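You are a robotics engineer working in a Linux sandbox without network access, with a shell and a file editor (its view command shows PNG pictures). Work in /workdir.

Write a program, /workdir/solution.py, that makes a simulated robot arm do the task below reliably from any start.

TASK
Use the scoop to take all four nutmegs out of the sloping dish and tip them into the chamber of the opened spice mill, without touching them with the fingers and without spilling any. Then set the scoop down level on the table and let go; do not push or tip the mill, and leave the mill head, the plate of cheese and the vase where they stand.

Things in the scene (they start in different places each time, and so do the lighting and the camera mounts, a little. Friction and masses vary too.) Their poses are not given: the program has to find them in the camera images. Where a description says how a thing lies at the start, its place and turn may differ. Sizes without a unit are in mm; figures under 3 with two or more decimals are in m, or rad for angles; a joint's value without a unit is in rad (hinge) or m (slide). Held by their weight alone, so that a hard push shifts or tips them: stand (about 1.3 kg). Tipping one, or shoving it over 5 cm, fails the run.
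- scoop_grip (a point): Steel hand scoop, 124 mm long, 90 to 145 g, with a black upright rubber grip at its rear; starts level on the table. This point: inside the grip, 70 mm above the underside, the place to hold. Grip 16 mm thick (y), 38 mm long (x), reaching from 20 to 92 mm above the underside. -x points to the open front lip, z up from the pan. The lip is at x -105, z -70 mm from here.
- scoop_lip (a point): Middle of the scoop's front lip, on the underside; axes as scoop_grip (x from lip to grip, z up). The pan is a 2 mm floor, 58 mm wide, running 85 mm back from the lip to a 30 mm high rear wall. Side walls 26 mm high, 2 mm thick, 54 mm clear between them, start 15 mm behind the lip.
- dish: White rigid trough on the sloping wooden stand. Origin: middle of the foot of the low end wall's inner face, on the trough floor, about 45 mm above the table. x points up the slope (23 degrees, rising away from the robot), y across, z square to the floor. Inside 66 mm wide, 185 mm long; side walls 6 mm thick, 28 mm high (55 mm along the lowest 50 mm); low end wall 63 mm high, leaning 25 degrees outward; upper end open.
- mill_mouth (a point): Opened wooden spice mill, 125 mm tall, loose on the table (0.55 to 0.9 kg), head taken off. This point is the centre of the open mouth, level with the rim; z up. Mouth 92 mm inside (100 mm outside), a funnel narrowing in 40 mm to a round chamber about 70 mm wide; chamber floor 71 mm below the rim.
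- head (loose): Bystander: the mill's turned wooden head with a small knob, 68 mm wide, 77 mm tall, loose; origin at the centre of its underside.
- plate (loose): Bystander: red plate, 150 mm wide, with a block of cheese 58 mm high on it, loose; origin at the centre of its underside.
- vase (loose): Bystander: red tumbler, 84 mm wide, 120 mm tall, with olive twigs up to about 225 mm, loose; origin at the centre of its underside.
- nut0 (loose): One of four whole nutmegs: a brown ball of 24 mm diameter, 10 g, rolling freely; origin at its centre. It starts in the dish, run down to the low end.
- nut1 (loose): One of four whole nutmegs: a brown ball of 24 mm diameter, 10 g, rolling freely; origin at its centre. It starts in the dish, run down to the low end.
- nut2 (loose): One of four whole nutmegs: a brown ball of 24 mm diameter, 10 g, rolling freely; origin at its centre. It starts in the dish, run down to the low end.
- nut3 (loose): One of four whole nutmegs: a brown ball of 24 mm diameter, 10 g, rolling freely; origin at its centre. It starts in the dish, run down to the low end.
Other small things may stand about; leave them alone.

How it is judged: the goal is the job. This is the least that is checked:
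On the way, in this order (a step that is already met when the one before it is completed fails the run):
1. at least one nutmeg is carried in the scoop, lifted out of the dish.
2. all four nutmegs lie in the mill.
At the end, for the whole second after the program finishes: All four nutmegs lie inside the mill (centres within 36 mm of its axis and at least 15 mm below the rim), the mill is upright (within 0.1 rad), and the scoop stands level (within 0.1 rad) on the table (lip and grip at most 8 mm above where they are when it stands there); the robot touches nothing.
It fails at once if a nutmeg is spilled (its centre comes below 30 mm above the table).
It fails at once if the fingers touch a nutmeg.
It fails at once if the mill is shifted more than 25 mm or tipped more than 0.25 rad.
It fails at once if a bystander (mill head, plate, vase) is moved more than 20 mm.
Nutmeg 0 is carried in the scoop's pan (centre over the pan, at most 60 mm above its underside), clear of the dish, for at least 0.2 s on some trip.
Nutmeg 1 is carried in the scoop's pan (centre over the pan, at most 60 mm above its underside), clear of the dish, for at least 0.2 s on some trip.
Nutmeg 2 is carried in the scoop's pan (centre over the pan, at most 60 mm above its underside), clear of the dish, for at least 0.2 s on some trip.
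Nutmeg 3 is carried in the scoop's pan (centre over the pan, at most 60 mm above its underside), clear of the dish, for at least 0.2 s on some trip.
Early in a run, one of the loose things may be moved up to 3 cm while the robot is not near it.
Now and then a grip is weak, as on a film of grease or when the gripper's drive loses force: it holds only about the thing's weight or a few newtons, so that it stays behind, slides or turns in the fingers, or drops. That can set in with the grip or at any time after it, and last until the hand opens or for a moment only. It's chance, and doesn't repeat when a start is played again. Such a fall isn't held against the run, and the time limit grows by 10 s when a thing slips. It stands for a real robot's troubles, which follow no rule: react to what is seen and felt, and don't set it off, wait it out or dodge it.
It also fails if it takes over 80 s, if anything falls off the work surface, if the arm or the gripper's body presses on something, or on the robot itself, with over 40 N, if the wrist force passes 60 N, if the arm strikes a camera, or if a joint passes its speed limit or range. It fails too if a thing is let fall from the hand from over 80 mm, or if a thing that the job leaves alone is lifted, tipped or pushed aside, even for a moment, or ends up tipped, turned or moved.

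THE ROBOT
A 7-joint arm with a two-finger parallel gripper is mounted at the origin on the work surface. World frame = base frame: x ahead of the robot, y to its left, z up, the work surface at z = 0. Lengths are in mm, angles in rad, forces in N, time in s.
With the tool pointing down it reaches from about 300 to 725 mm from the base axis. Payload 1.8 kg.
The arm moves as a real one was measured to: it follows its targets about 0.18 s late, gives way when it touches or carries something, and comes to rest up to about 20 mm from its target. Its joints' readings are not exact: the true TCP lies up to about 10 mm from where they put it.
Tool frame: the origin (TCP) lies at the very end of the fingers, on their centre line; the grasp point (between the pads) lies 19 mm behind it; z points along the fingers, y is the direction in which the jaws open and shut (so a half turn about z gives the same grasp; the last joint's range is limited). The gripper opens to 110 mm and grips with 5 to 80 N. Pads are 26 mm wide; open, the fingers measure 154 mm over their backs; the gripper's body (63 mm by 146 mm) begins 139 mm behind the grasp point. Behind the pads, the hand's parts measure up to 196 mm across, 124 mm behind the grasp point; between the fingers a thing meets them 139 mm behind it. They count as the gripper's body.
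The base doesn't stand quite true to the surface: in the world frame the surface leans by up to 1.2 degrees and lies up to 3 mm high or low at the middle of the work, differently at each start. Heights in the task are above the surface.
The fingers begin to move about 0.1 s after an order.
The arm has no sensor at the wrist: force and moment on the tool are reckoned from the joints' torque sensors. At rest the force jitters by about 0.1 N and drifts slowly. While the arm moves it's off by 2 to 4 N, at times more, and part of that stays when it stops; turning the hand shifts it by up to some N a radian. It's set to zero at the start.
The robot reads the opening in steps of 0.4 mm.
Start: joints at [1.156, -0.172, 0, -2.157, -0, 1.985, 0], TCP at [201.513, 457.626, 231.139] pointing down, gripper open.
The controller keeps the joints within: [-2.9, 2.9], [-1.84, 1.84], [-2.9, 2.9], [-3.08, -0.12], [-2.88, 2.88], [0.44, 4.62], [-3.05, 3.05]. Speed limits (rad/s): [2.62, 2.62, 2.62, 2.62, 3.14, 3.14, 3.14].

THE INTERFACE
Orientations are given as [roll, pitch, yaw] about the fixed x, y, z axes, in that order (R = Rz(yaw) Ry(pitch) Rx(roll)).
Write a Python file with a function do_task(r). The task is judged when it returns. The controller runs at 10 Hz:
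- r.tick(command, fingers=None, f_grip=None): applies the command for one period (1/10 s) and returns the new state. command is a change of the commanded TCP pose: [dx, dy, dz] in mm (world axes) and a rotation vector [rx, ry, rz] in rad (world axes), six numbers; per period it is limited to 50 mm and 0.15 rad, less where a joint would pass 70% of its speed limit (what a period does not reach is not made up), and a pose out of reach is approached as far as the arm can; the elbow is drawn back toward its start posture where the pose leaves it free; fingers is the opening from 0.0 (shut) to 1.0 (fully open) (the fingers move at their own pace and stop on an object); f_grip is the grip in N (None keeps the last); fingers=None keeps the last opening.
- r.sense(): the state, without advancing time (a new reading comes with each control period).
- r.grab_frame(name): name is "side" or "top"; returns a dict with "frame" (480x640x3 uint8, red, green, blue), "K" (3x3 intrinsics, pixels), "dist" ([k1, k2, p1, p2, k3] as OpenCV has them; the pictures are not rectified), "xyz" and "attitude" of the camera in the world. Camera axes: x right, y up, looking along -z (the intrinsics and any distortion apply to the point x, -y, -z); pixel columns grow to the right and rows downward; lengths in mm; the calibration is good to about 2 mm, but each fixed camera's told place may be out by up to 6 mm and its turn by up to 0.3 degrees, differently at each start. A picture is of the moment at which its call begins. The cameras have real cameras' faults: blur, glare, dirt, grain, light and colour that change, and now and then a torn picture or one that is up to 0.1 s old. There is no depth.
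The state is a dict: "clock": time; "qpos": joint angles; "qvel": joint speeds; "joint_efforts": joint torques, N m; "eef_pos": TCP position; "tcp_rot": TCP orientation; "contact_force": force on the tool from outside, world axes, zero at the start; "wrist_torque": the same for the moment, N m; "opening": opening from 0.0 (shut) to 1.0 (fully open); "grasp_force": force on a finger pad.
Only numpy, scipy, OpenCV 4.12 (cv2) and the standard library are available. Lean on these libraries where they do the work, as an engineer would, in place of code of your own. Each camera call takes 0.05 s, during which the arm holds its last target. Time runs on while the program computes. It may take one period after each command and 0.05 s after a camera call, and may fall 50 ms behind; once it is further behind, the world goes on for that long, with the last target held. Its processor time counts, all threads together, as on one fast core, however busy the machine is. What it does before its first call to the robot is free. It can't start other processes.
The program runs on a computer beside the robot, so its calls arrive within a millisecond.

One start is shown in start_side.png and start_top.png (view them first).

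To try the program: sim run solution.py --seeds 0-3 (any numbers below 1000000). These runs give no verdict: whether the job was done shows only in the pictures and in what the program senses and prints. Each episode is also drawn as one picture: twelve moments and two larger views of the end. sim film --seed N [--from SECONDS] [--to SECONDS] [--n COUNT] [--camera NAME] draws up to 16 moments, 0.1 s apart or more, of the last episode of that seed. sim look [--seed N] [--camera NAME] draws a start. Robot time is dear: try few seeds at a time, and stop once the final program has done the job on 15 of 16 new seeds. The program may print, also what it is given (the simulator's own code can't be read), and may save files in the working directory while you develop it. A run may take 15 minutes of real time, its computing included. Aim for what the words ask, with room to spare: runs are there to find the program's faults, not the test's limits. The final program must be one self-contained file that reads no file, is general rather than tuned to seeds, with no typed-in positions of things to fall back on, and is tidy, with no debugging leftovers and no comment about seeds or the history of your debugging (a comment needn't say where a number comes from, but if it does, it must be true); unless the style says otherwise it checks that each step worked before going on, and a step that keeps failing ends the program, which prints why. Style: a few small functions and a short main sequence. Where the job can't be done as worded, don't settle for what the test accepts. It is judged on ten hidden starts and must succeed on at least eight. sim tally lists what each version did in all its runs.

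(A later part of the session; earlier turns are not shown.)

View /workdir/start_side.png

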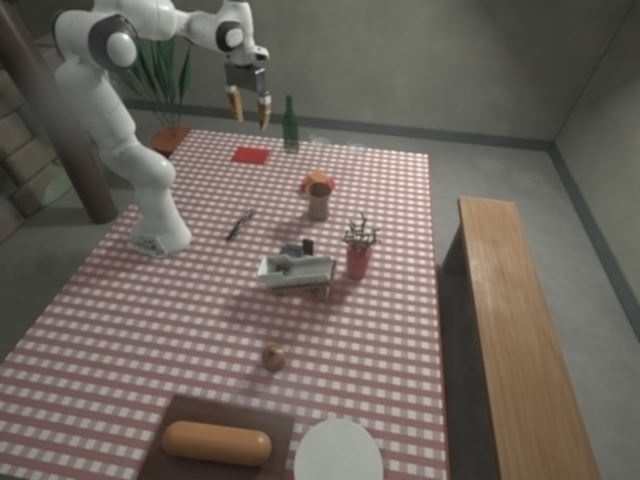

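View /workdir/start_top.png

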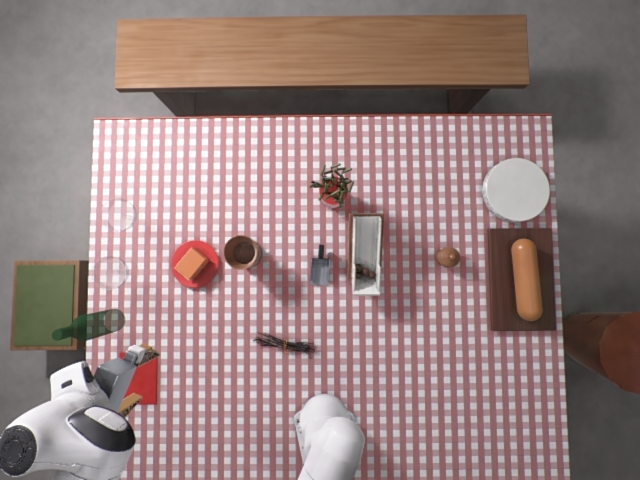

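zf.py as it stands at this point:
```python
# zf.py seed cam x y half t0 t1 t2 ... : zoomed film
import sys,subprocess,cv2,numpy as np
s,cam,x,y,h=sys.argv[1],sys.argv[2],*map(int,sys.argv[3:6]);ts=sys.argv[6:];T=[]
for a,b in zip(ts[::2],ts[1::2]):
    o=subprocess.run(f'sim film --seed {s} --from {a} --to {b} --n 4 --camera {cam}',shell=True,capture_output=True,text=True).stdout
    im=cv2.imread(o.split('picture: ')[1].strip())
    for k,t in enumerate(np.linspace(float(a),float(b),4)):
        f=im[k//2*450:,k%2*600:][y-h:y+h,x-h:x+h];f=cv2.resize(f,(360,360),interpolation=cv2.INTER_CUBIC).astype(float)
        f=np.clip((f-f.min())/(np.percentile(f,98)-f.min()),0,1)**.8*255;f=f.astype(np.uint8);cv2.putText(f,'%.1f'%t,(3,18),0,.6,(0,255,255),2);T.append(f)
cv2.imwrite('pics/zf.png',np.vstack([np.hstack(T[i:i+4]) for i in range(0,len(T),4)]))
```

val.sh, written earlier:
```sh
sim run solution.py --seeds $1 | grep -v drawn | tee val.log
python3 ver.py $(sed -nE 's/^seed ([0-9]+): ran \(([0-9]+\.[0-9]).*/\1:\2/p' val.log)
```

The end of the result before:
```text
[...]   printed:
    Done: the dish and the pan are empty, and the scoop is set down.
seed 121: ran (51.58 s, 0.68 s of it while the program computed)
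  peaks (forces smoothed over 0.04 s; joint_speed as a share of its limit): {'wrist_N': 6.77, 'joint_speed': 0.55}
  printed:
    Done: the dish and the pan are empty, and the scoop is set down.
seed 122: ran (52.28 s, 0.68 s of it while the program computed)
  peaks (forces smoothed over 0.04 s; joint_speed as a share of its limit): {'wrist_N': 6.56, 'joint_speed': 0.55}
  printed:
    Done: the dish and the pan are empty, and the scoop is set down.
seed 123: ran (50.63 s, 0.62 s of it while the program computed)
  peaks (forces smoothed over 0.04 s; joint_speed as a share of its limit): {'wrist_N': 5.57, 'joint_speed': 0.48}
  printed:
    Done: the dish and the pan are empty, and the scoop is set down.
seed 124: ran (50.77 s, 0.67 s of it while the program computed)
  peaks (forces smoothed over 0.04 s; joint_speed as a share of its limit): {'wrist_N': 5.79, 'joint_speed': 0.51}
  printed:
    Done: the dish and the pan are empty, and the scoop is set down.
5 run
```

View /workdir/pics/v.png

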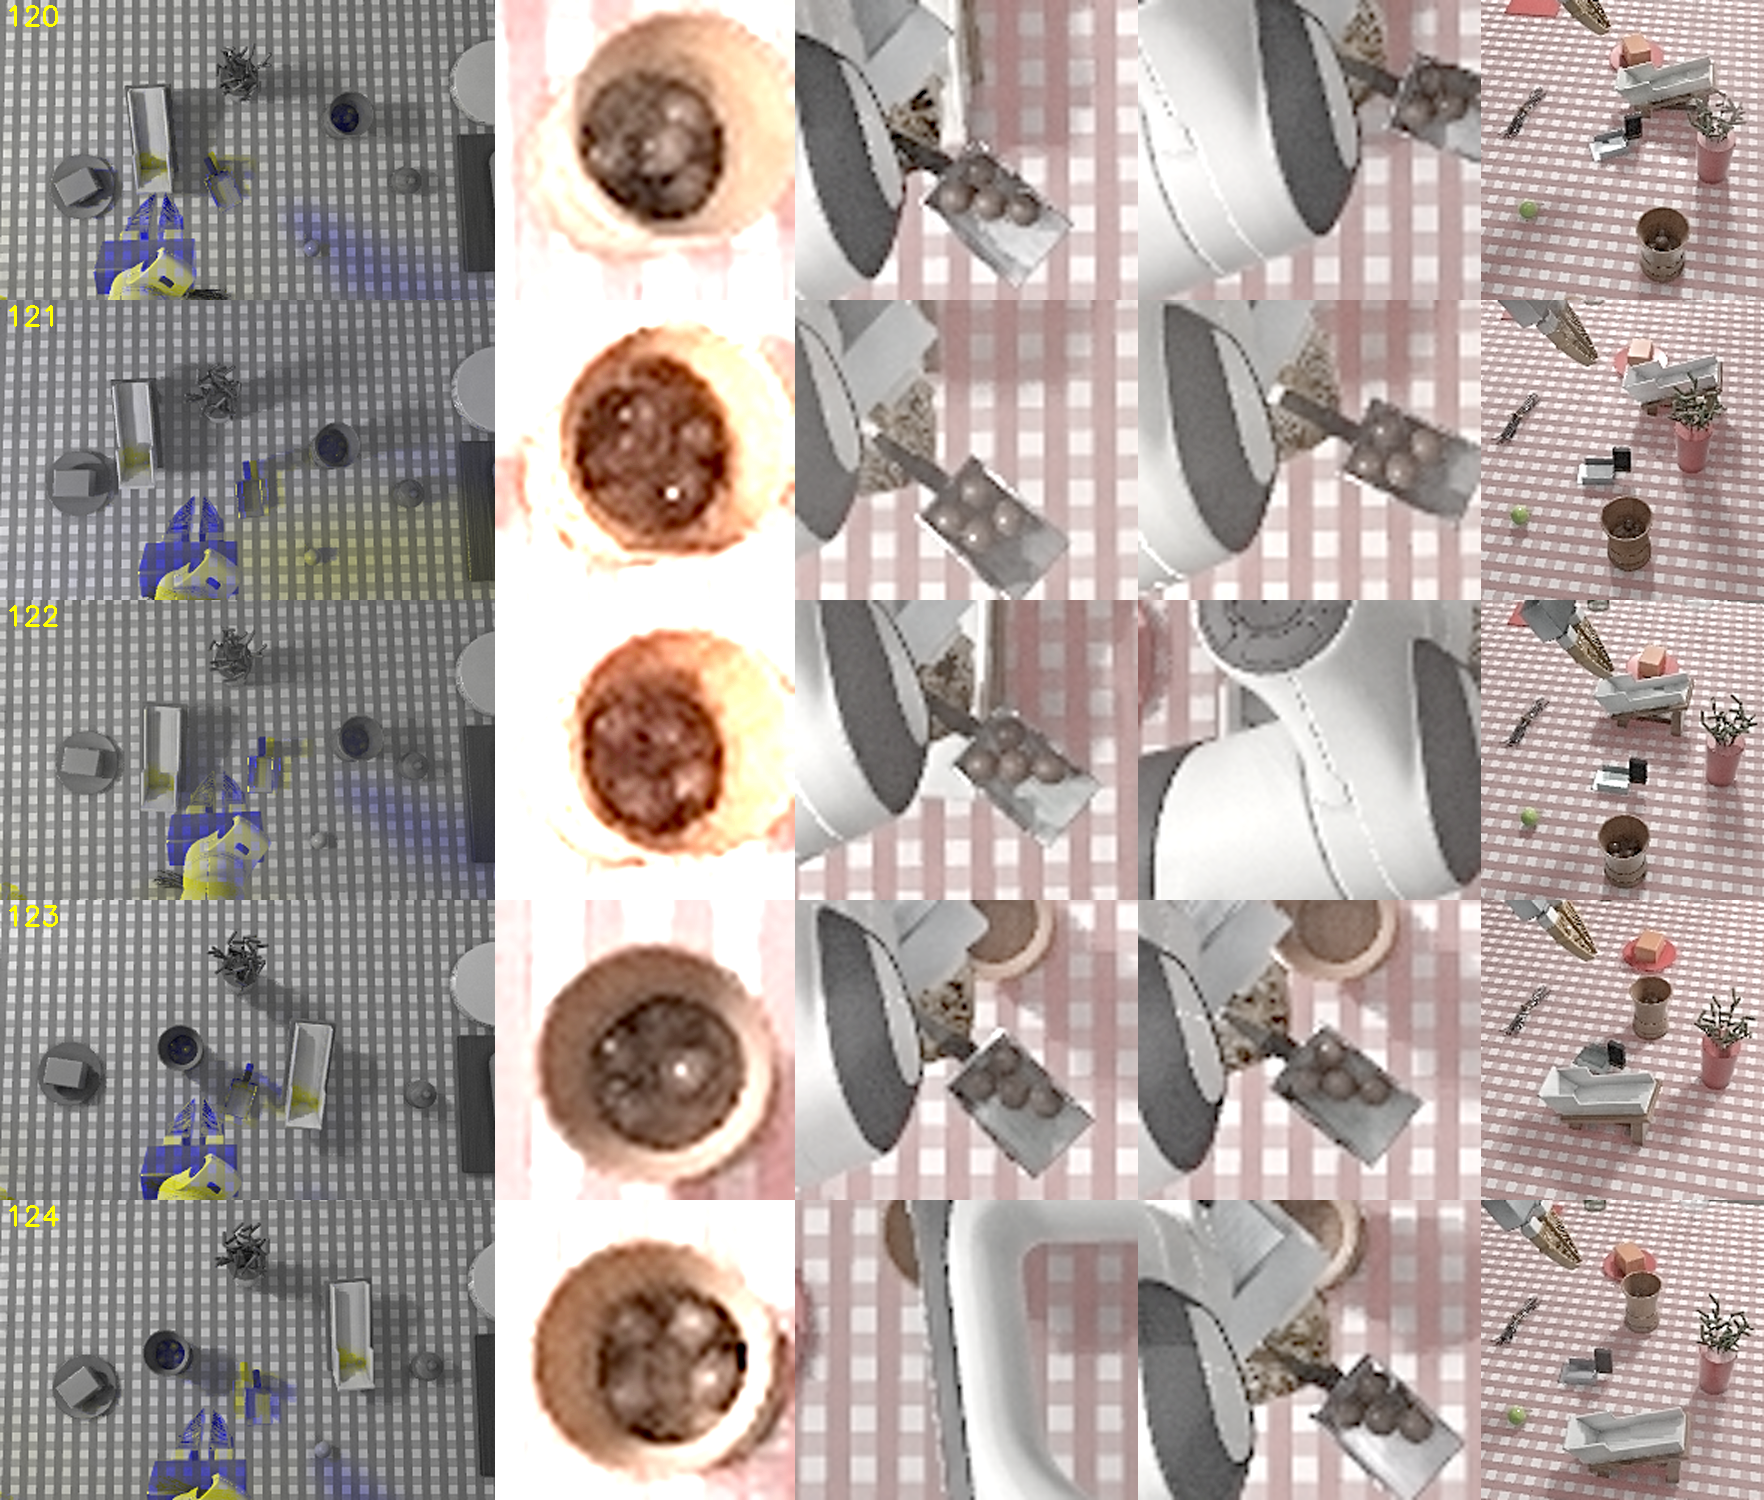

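```bash
cd /workdir && bash val.sh 125-130
```

View /workdir/pics/v.png

```text
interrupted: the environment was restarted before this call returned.
```

```text
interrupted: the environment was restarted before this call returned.
```

Call bash:
```json
{"restart": true}
```

```bash
cd /workdir; md5sum solution.py; cat val.log; ls -lt pics | head -12; pgrep -af "sim|ver.py"; timeout 60 sim tally | tail -30
```

```text
36870a804297eecf0780cfb69a653a02  solution.py
total 402292
-rw-r--r-- 1 agent agent 4239834 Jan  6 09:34 v.png
-rw-r--r-- 1 agent agent  920661 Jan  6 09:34 part_128_124.png
-rw-r--r-- 1 agent agent 1442202 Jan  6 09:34 part_127_124.png
-rw-r--r-- 1 agent agent 1441892 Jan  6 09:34 part_126_124.png
-rw-r--r-- 1 agent agent  960940 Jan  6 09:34 part_125_123.png
-rw-r--r-- 1 agent agent 1391146 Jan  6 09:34 part_124_123.png
-rw-r--r-- 1 agent agent 1445431 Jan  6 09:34 part_123_123.png
-rw-r--r-- 1 agent agent  938551 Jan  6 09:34 part_122_122.png
-rw-r--r-- 1 agent agent 1424556 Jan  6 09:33 part_121_122.png
-rw-r--r-- 1 agent agent 1442981 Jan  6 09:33 part_120_122.png
-rw-r--r-- 1 agent agent  926939 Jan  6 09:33 part_119_121.png
versions 1-11: 72 runs
version 12, trial.py: 1 runs, on seeds 15; peak wrist force 7 N, highest fall 70 mm, largest shift of a thing to be left alone 0 mm
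version 13, trial.py: 1 runs, on seeds 16; peak wrist force 7 N, highest fall 41 mm, largest shift of a thing to be left alone 0 mm
version 14, trial.py: 1 runs, on seeds 16; peak wrist force 12 N, highest fall 56 mm, largest shift of a thing to be left alone 0 mm
version 15, trial.py: 1 runs, on seeds 17; peak wrist force 7 N, highest fall 66 mm, largest shift of a thing to be left alone 0 mm
version 16, trial.py: 1 runs, on seeds 7; peak wrist force 6 N, highest fall 50 mm, largest shift of a thing to be left alone 0 mm
version 17, trial.py: 3 runs, on seeds 4,7-8; peak wrist force 7 N, highest fall 75 mm, largest shift of a thing to be left alone 0 mm
version 18, solution.py: 10 runs, on seeds 100-109; peak wrist force 9 N, highest fall 79 mm, largest shift of a thing to be left alone 0 mm
version 19, trial.py: 1 runs, on seeds 18; peak wrist force 9 N, highest fall 0 mm, largest shift of a thing to be left alone 0 mm
version 20, solution.py: 5 runs, on seeds 110-114; peak wrist force 12 N, highest fall 74 mm, largest shift of a thing to be left alone 0 mm
version 21, trial.py: 1 runs, on seeds 111; peak wrist force 7 N, highest fall 66 mm, largest shift of a thing to be left alone 0 mm
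version 22, trial.py: 3 runs, on seeds 7,111,114; peak wrist force 9 N, highest fall 57 mm, largest shift of a thing to be left alone 0 mm
version 23, solution.py as it stands: 11 runs, on seeds 120-130; peak wrist force 8 N, highest fall 78 mm, largest shift of a thing to be left alone 0 mm
```

```bash
cd /workdir && (timeout 330 sim run solution.py --seeds 131-135 > last.log 2>&1 &) ; ls -l pics/film_*_12[5-9].png pics/film_*_130.png; ls -t /tmp/bash_jobs.$UID | head -5; grep -l "seed 125" /tmp/bash_jobs.$UID/*/stdout 2>/dev/null; time timeout 60 sim film --seed 125 --n 4 --camera top
```

```text
8afa9bf80b79
d094fcc09de6
picture: /workdir/pics/part_129_125.png
ls: cannot access 'pics/film_*_12[5-9].png': No such file or directory
ls: cannot access 'pics/film_*_130.png': No such file or directory

real	0m7.838s
user	0m0.066s
sys	0m0.032s
```

```bash
cd /workdir && cat last.log
```

View /workdir/pics/part_129_125.png

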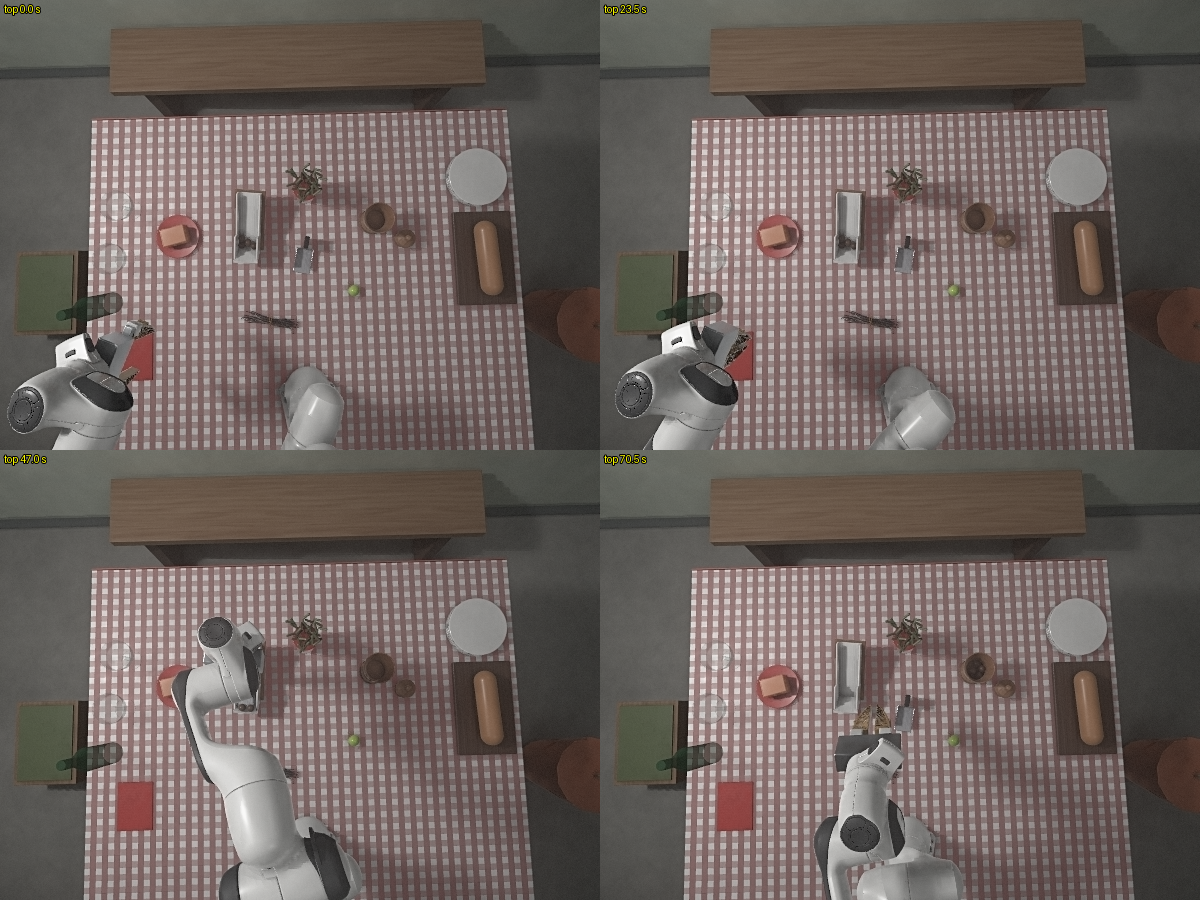

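```bash
cd /workdir && cat > ver2.py <<'E'
import sys,subprocess,cv2,numpy as np
R=[]
for s in sys.argv[2:]:
    o=subprocess.run(f'sim film --seed {s} --n 4 --camera top',shell=True,capture_output=True,text=True,timeout=100).stdout
    if 'picture: ' not in o: print(s,o); continue
    im=cv2.imread(o.split('picture: ')[1].strip());T=[im[k//2*450:,k%2*600:][:450,:600] for k in range(4)];a,b=T[0],T[3]
    c=lambda f:cv2.resize(f[110:420,90:520],(444,320),interpolation=cv2.INTER_AREA)
    d=np.dstack([cv2.cvtColor(x,6) for x in (a,b,b)]);g=cv2.cvtColor(b,6)/np.float32(cv2.cvtColor(a,6)+1.)
    k=cv2.GaussianBlur(cv2.cvtColor(b,6).astype(np.float32),(0,0),6)+cv2.GaussianBlur(g.astype(np.float32),(0,0),4)*60
    x,y=cv2.minMaxLoc(k[185:240,200:400])[2];x+=200;y+=185
    m=cv2.resize(b[y-19:y+19,x-19:x+19],(320,320),interpolation=cv2.INTER_LANCZOS4).astype(float);lo,hi=np.percentile(m[110:210,110:210],[1,99]);m=(np.clip((m-lo)/(hi-lo)*.8,0,1)**.8*255).astype(np.uint8)
    z=lambda f:cv2.resize(f[170:300,200:410],(517,320),interpolation=cv2.INTER_CUBIC)
    row=np.hstack([c(d),m,cv2.convertScaleAbs(z(b),alpha=1.3),cv2.convertScaleAbs(z(T[2]),alpha=1.3)]);row[:36,780:940]=cv2.resize(b[:18,:80],(160,36));cv2.putText(row,s,(5,25),0,.9,(0,255,255),2);R.append(row)
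cv2.imwrite(sys.argv[1],np.vstack(R))
E
timeout 200 python3 ver2.py pics/v1.png 125 126 127 128 129 130; cat last.log
```

View /workdir/pics/v1.png

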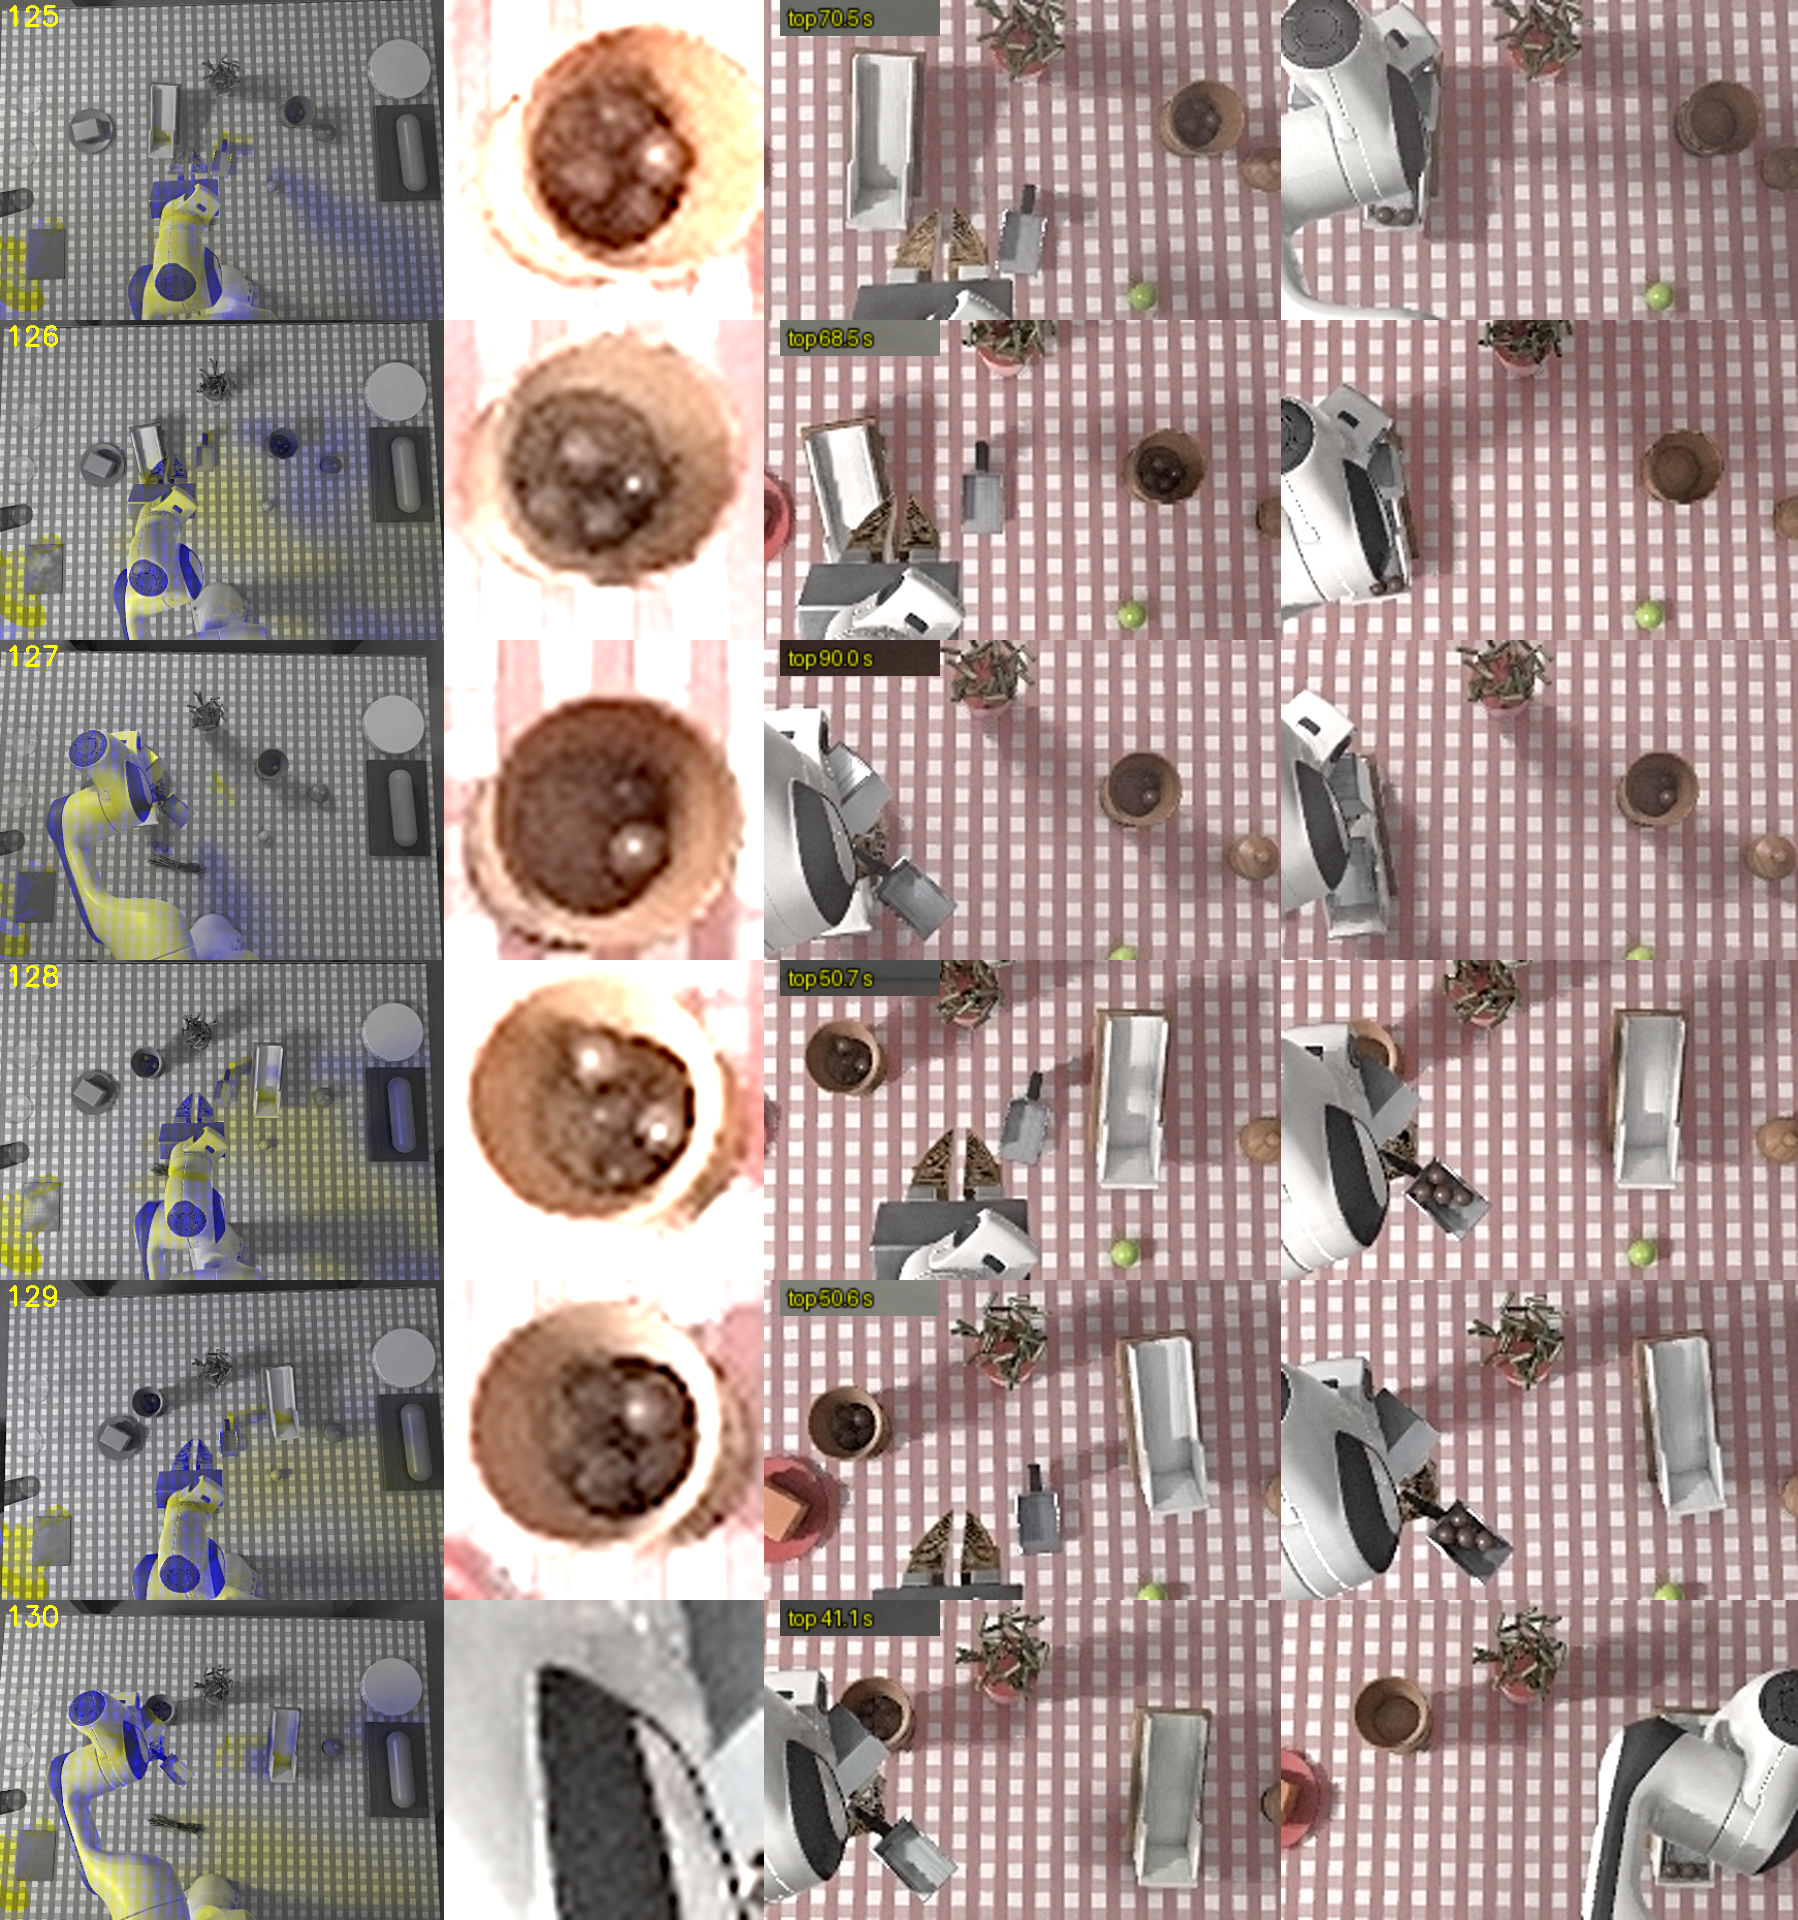

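```bash
cd /workdir && timeout 90 python3 zf.py 127 side 275 195 55 13 24 28 36 44 62 66 88; cat last.log
```

View /workdir/pics/zf.png

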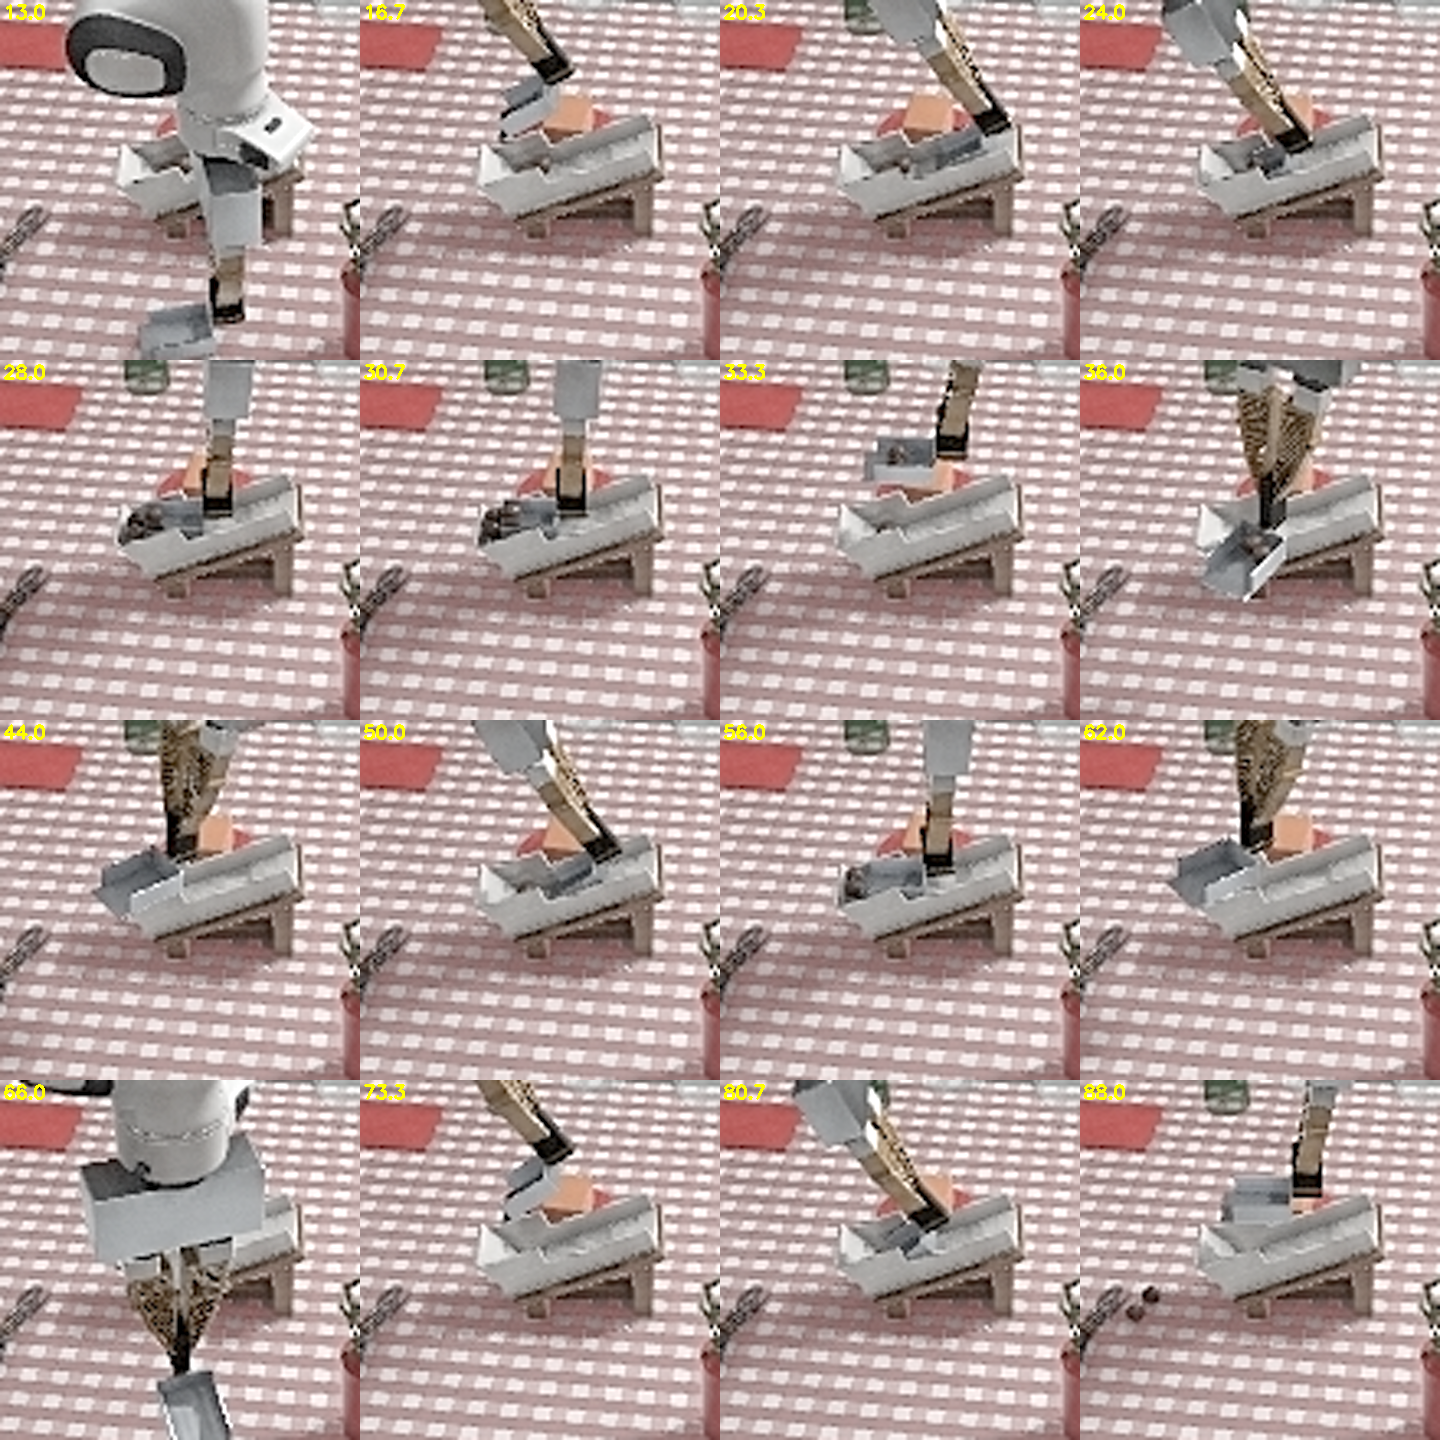

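```bash
cd /workdir && for i in $(seq 50); do pgrep -f "sim run" >/dev/null || break; sleep 4; done; cat last.log
```

```text
seed 131: ran (51.61 s, 0.81 s of it while the program computed)
  peaks (forces smoothed over 0.04 s; joint_speed as a share of its limit): {'wrist_N': 6.69, 'joint_speed': 0.46}
  printed:
    Done: the dish and the pan are empty, and the scoop is set down.
seed 132: ran (49.9 s, 0.7 s of it while the program computed)
  peaks (forces smoothed over 0.04 s; joint_speed as a share of its limit): {'wrist_N': 6.47, 'joint_speed': 0.55}
  printed:
    Done: the dish and the pan are empty, and the scoop is set down.
seed 133: ran (53.19 s, 0.69 s of it while the program computed)
  peaks (forces smoothed over 0.04 s; joint_speed as a share of its limit): {'wrist_N': 6.12, 'joint_speed': 0.55}
  printed:
    Done: the dish and the pan are empty, and the scoop is set down.
seed 134: ran (50.36 s, 0.66 s of it while the program computed)
  peaks (forces smoothed over 0.04 s; joint_speed as a share of its limit): {'wrist_N': 6.15, 'joint_speed': 0.5}
  printed:
    Done: the dish and the pan are empty, and the scoop is set down.
```

```bash
cd /workdir && for i in $(seq 10); do pgrep -f "bin/sim|sim run" >/dev/null || break; sleep 3; done; tail -n +17 last.log; timeout 20 sim tally | tail -1; timeout 100 python3 ver2.py pics/v2.png 131 132 133 134 135
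```

View /workdir/pics/v2.png

```text
version 23, solution.py as it stands: 16 runs, on seeds 120-135; peak wrist force 8 N, highest fall 78 mm, largest shift of a thing to be left alone 0 mm
```

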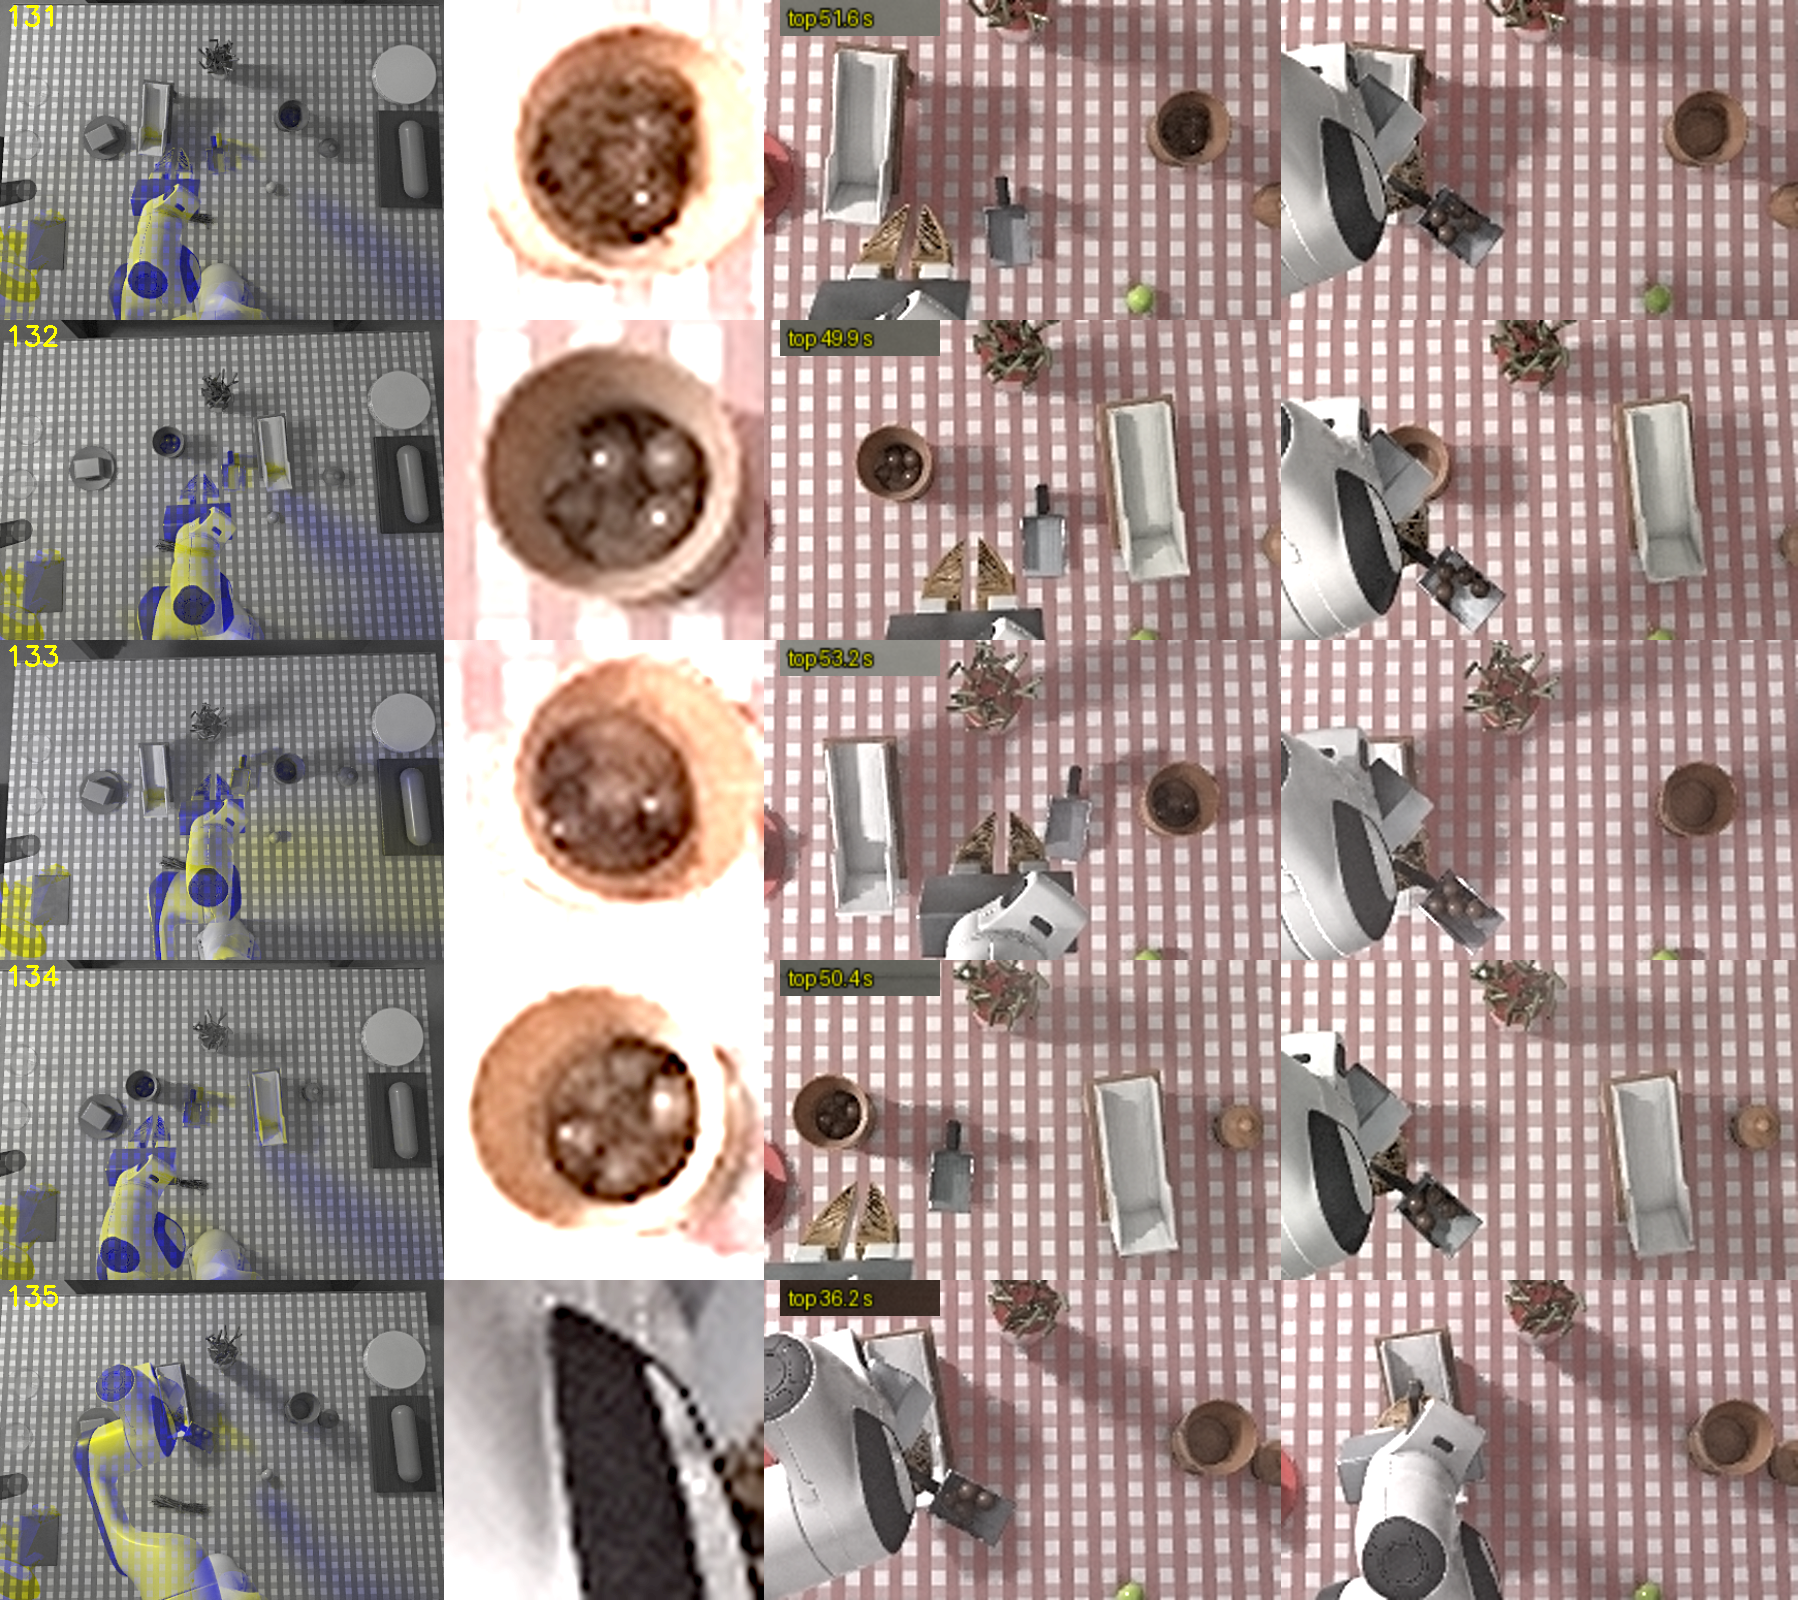

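```bash
cd /workdir && timeout 140 sim run solution.py --seeds 130 | grep -v drawn; timeout 140 sim run solution.py --seeds 135 | grep -v drawn; timeout 40 python3 ver2.py pics/v3.png 130 135; timeout 15 sim tally | tail -1; md5sum solution.py; wc -l solution.py; grep -nE "print\(|seed|open\(|pickle|^import|^from" solution.py
```

View /workdir/pics/v3.png

```text
version 23, solution.py as it stands: 18 runs, on seeds 120-135; peak wrist force 8 N, highest fall 78 mm, largest shift of a thing to be left alone 0 mm
36870a804297eecf0780cfb69a653a02  solution.py
648 solution.py
7:from itertools import product
9:import cv2
10:import numpy as np
11:from scipy.optimize import minimize
12:from scipy.spatial.transform import Rotation as Rot
446:            print("The grip is weak; closing the fingers anew.")
627:        print("The scoop has shifted in the fingers; gripping it anew.")
638:                    print("Done: the dish and the pan are empty, and the scoop is set down.")
644:                print("Trying again:", why)
646:        print("Stopped: the job makes no headway")
648:        print("Stopped:", why)
```

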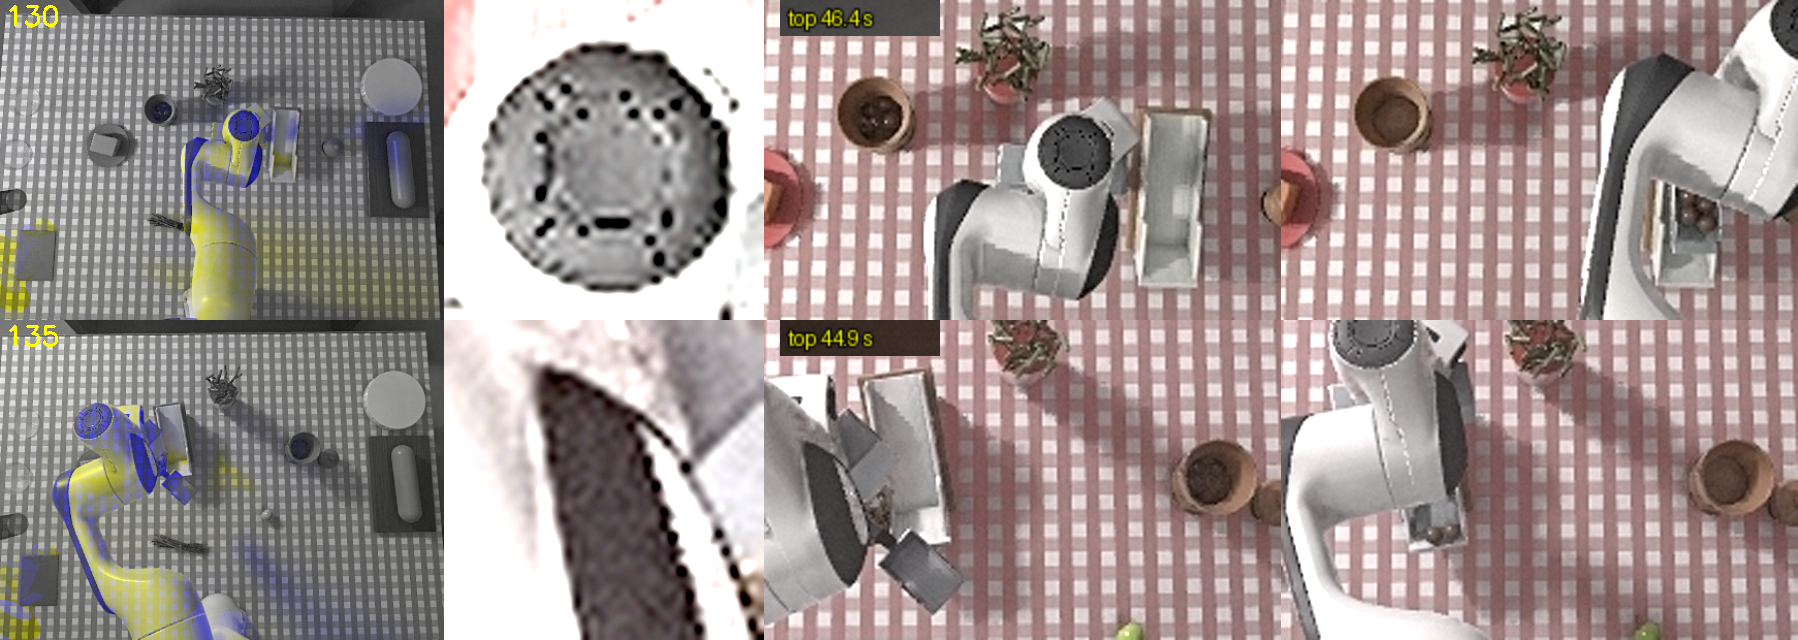

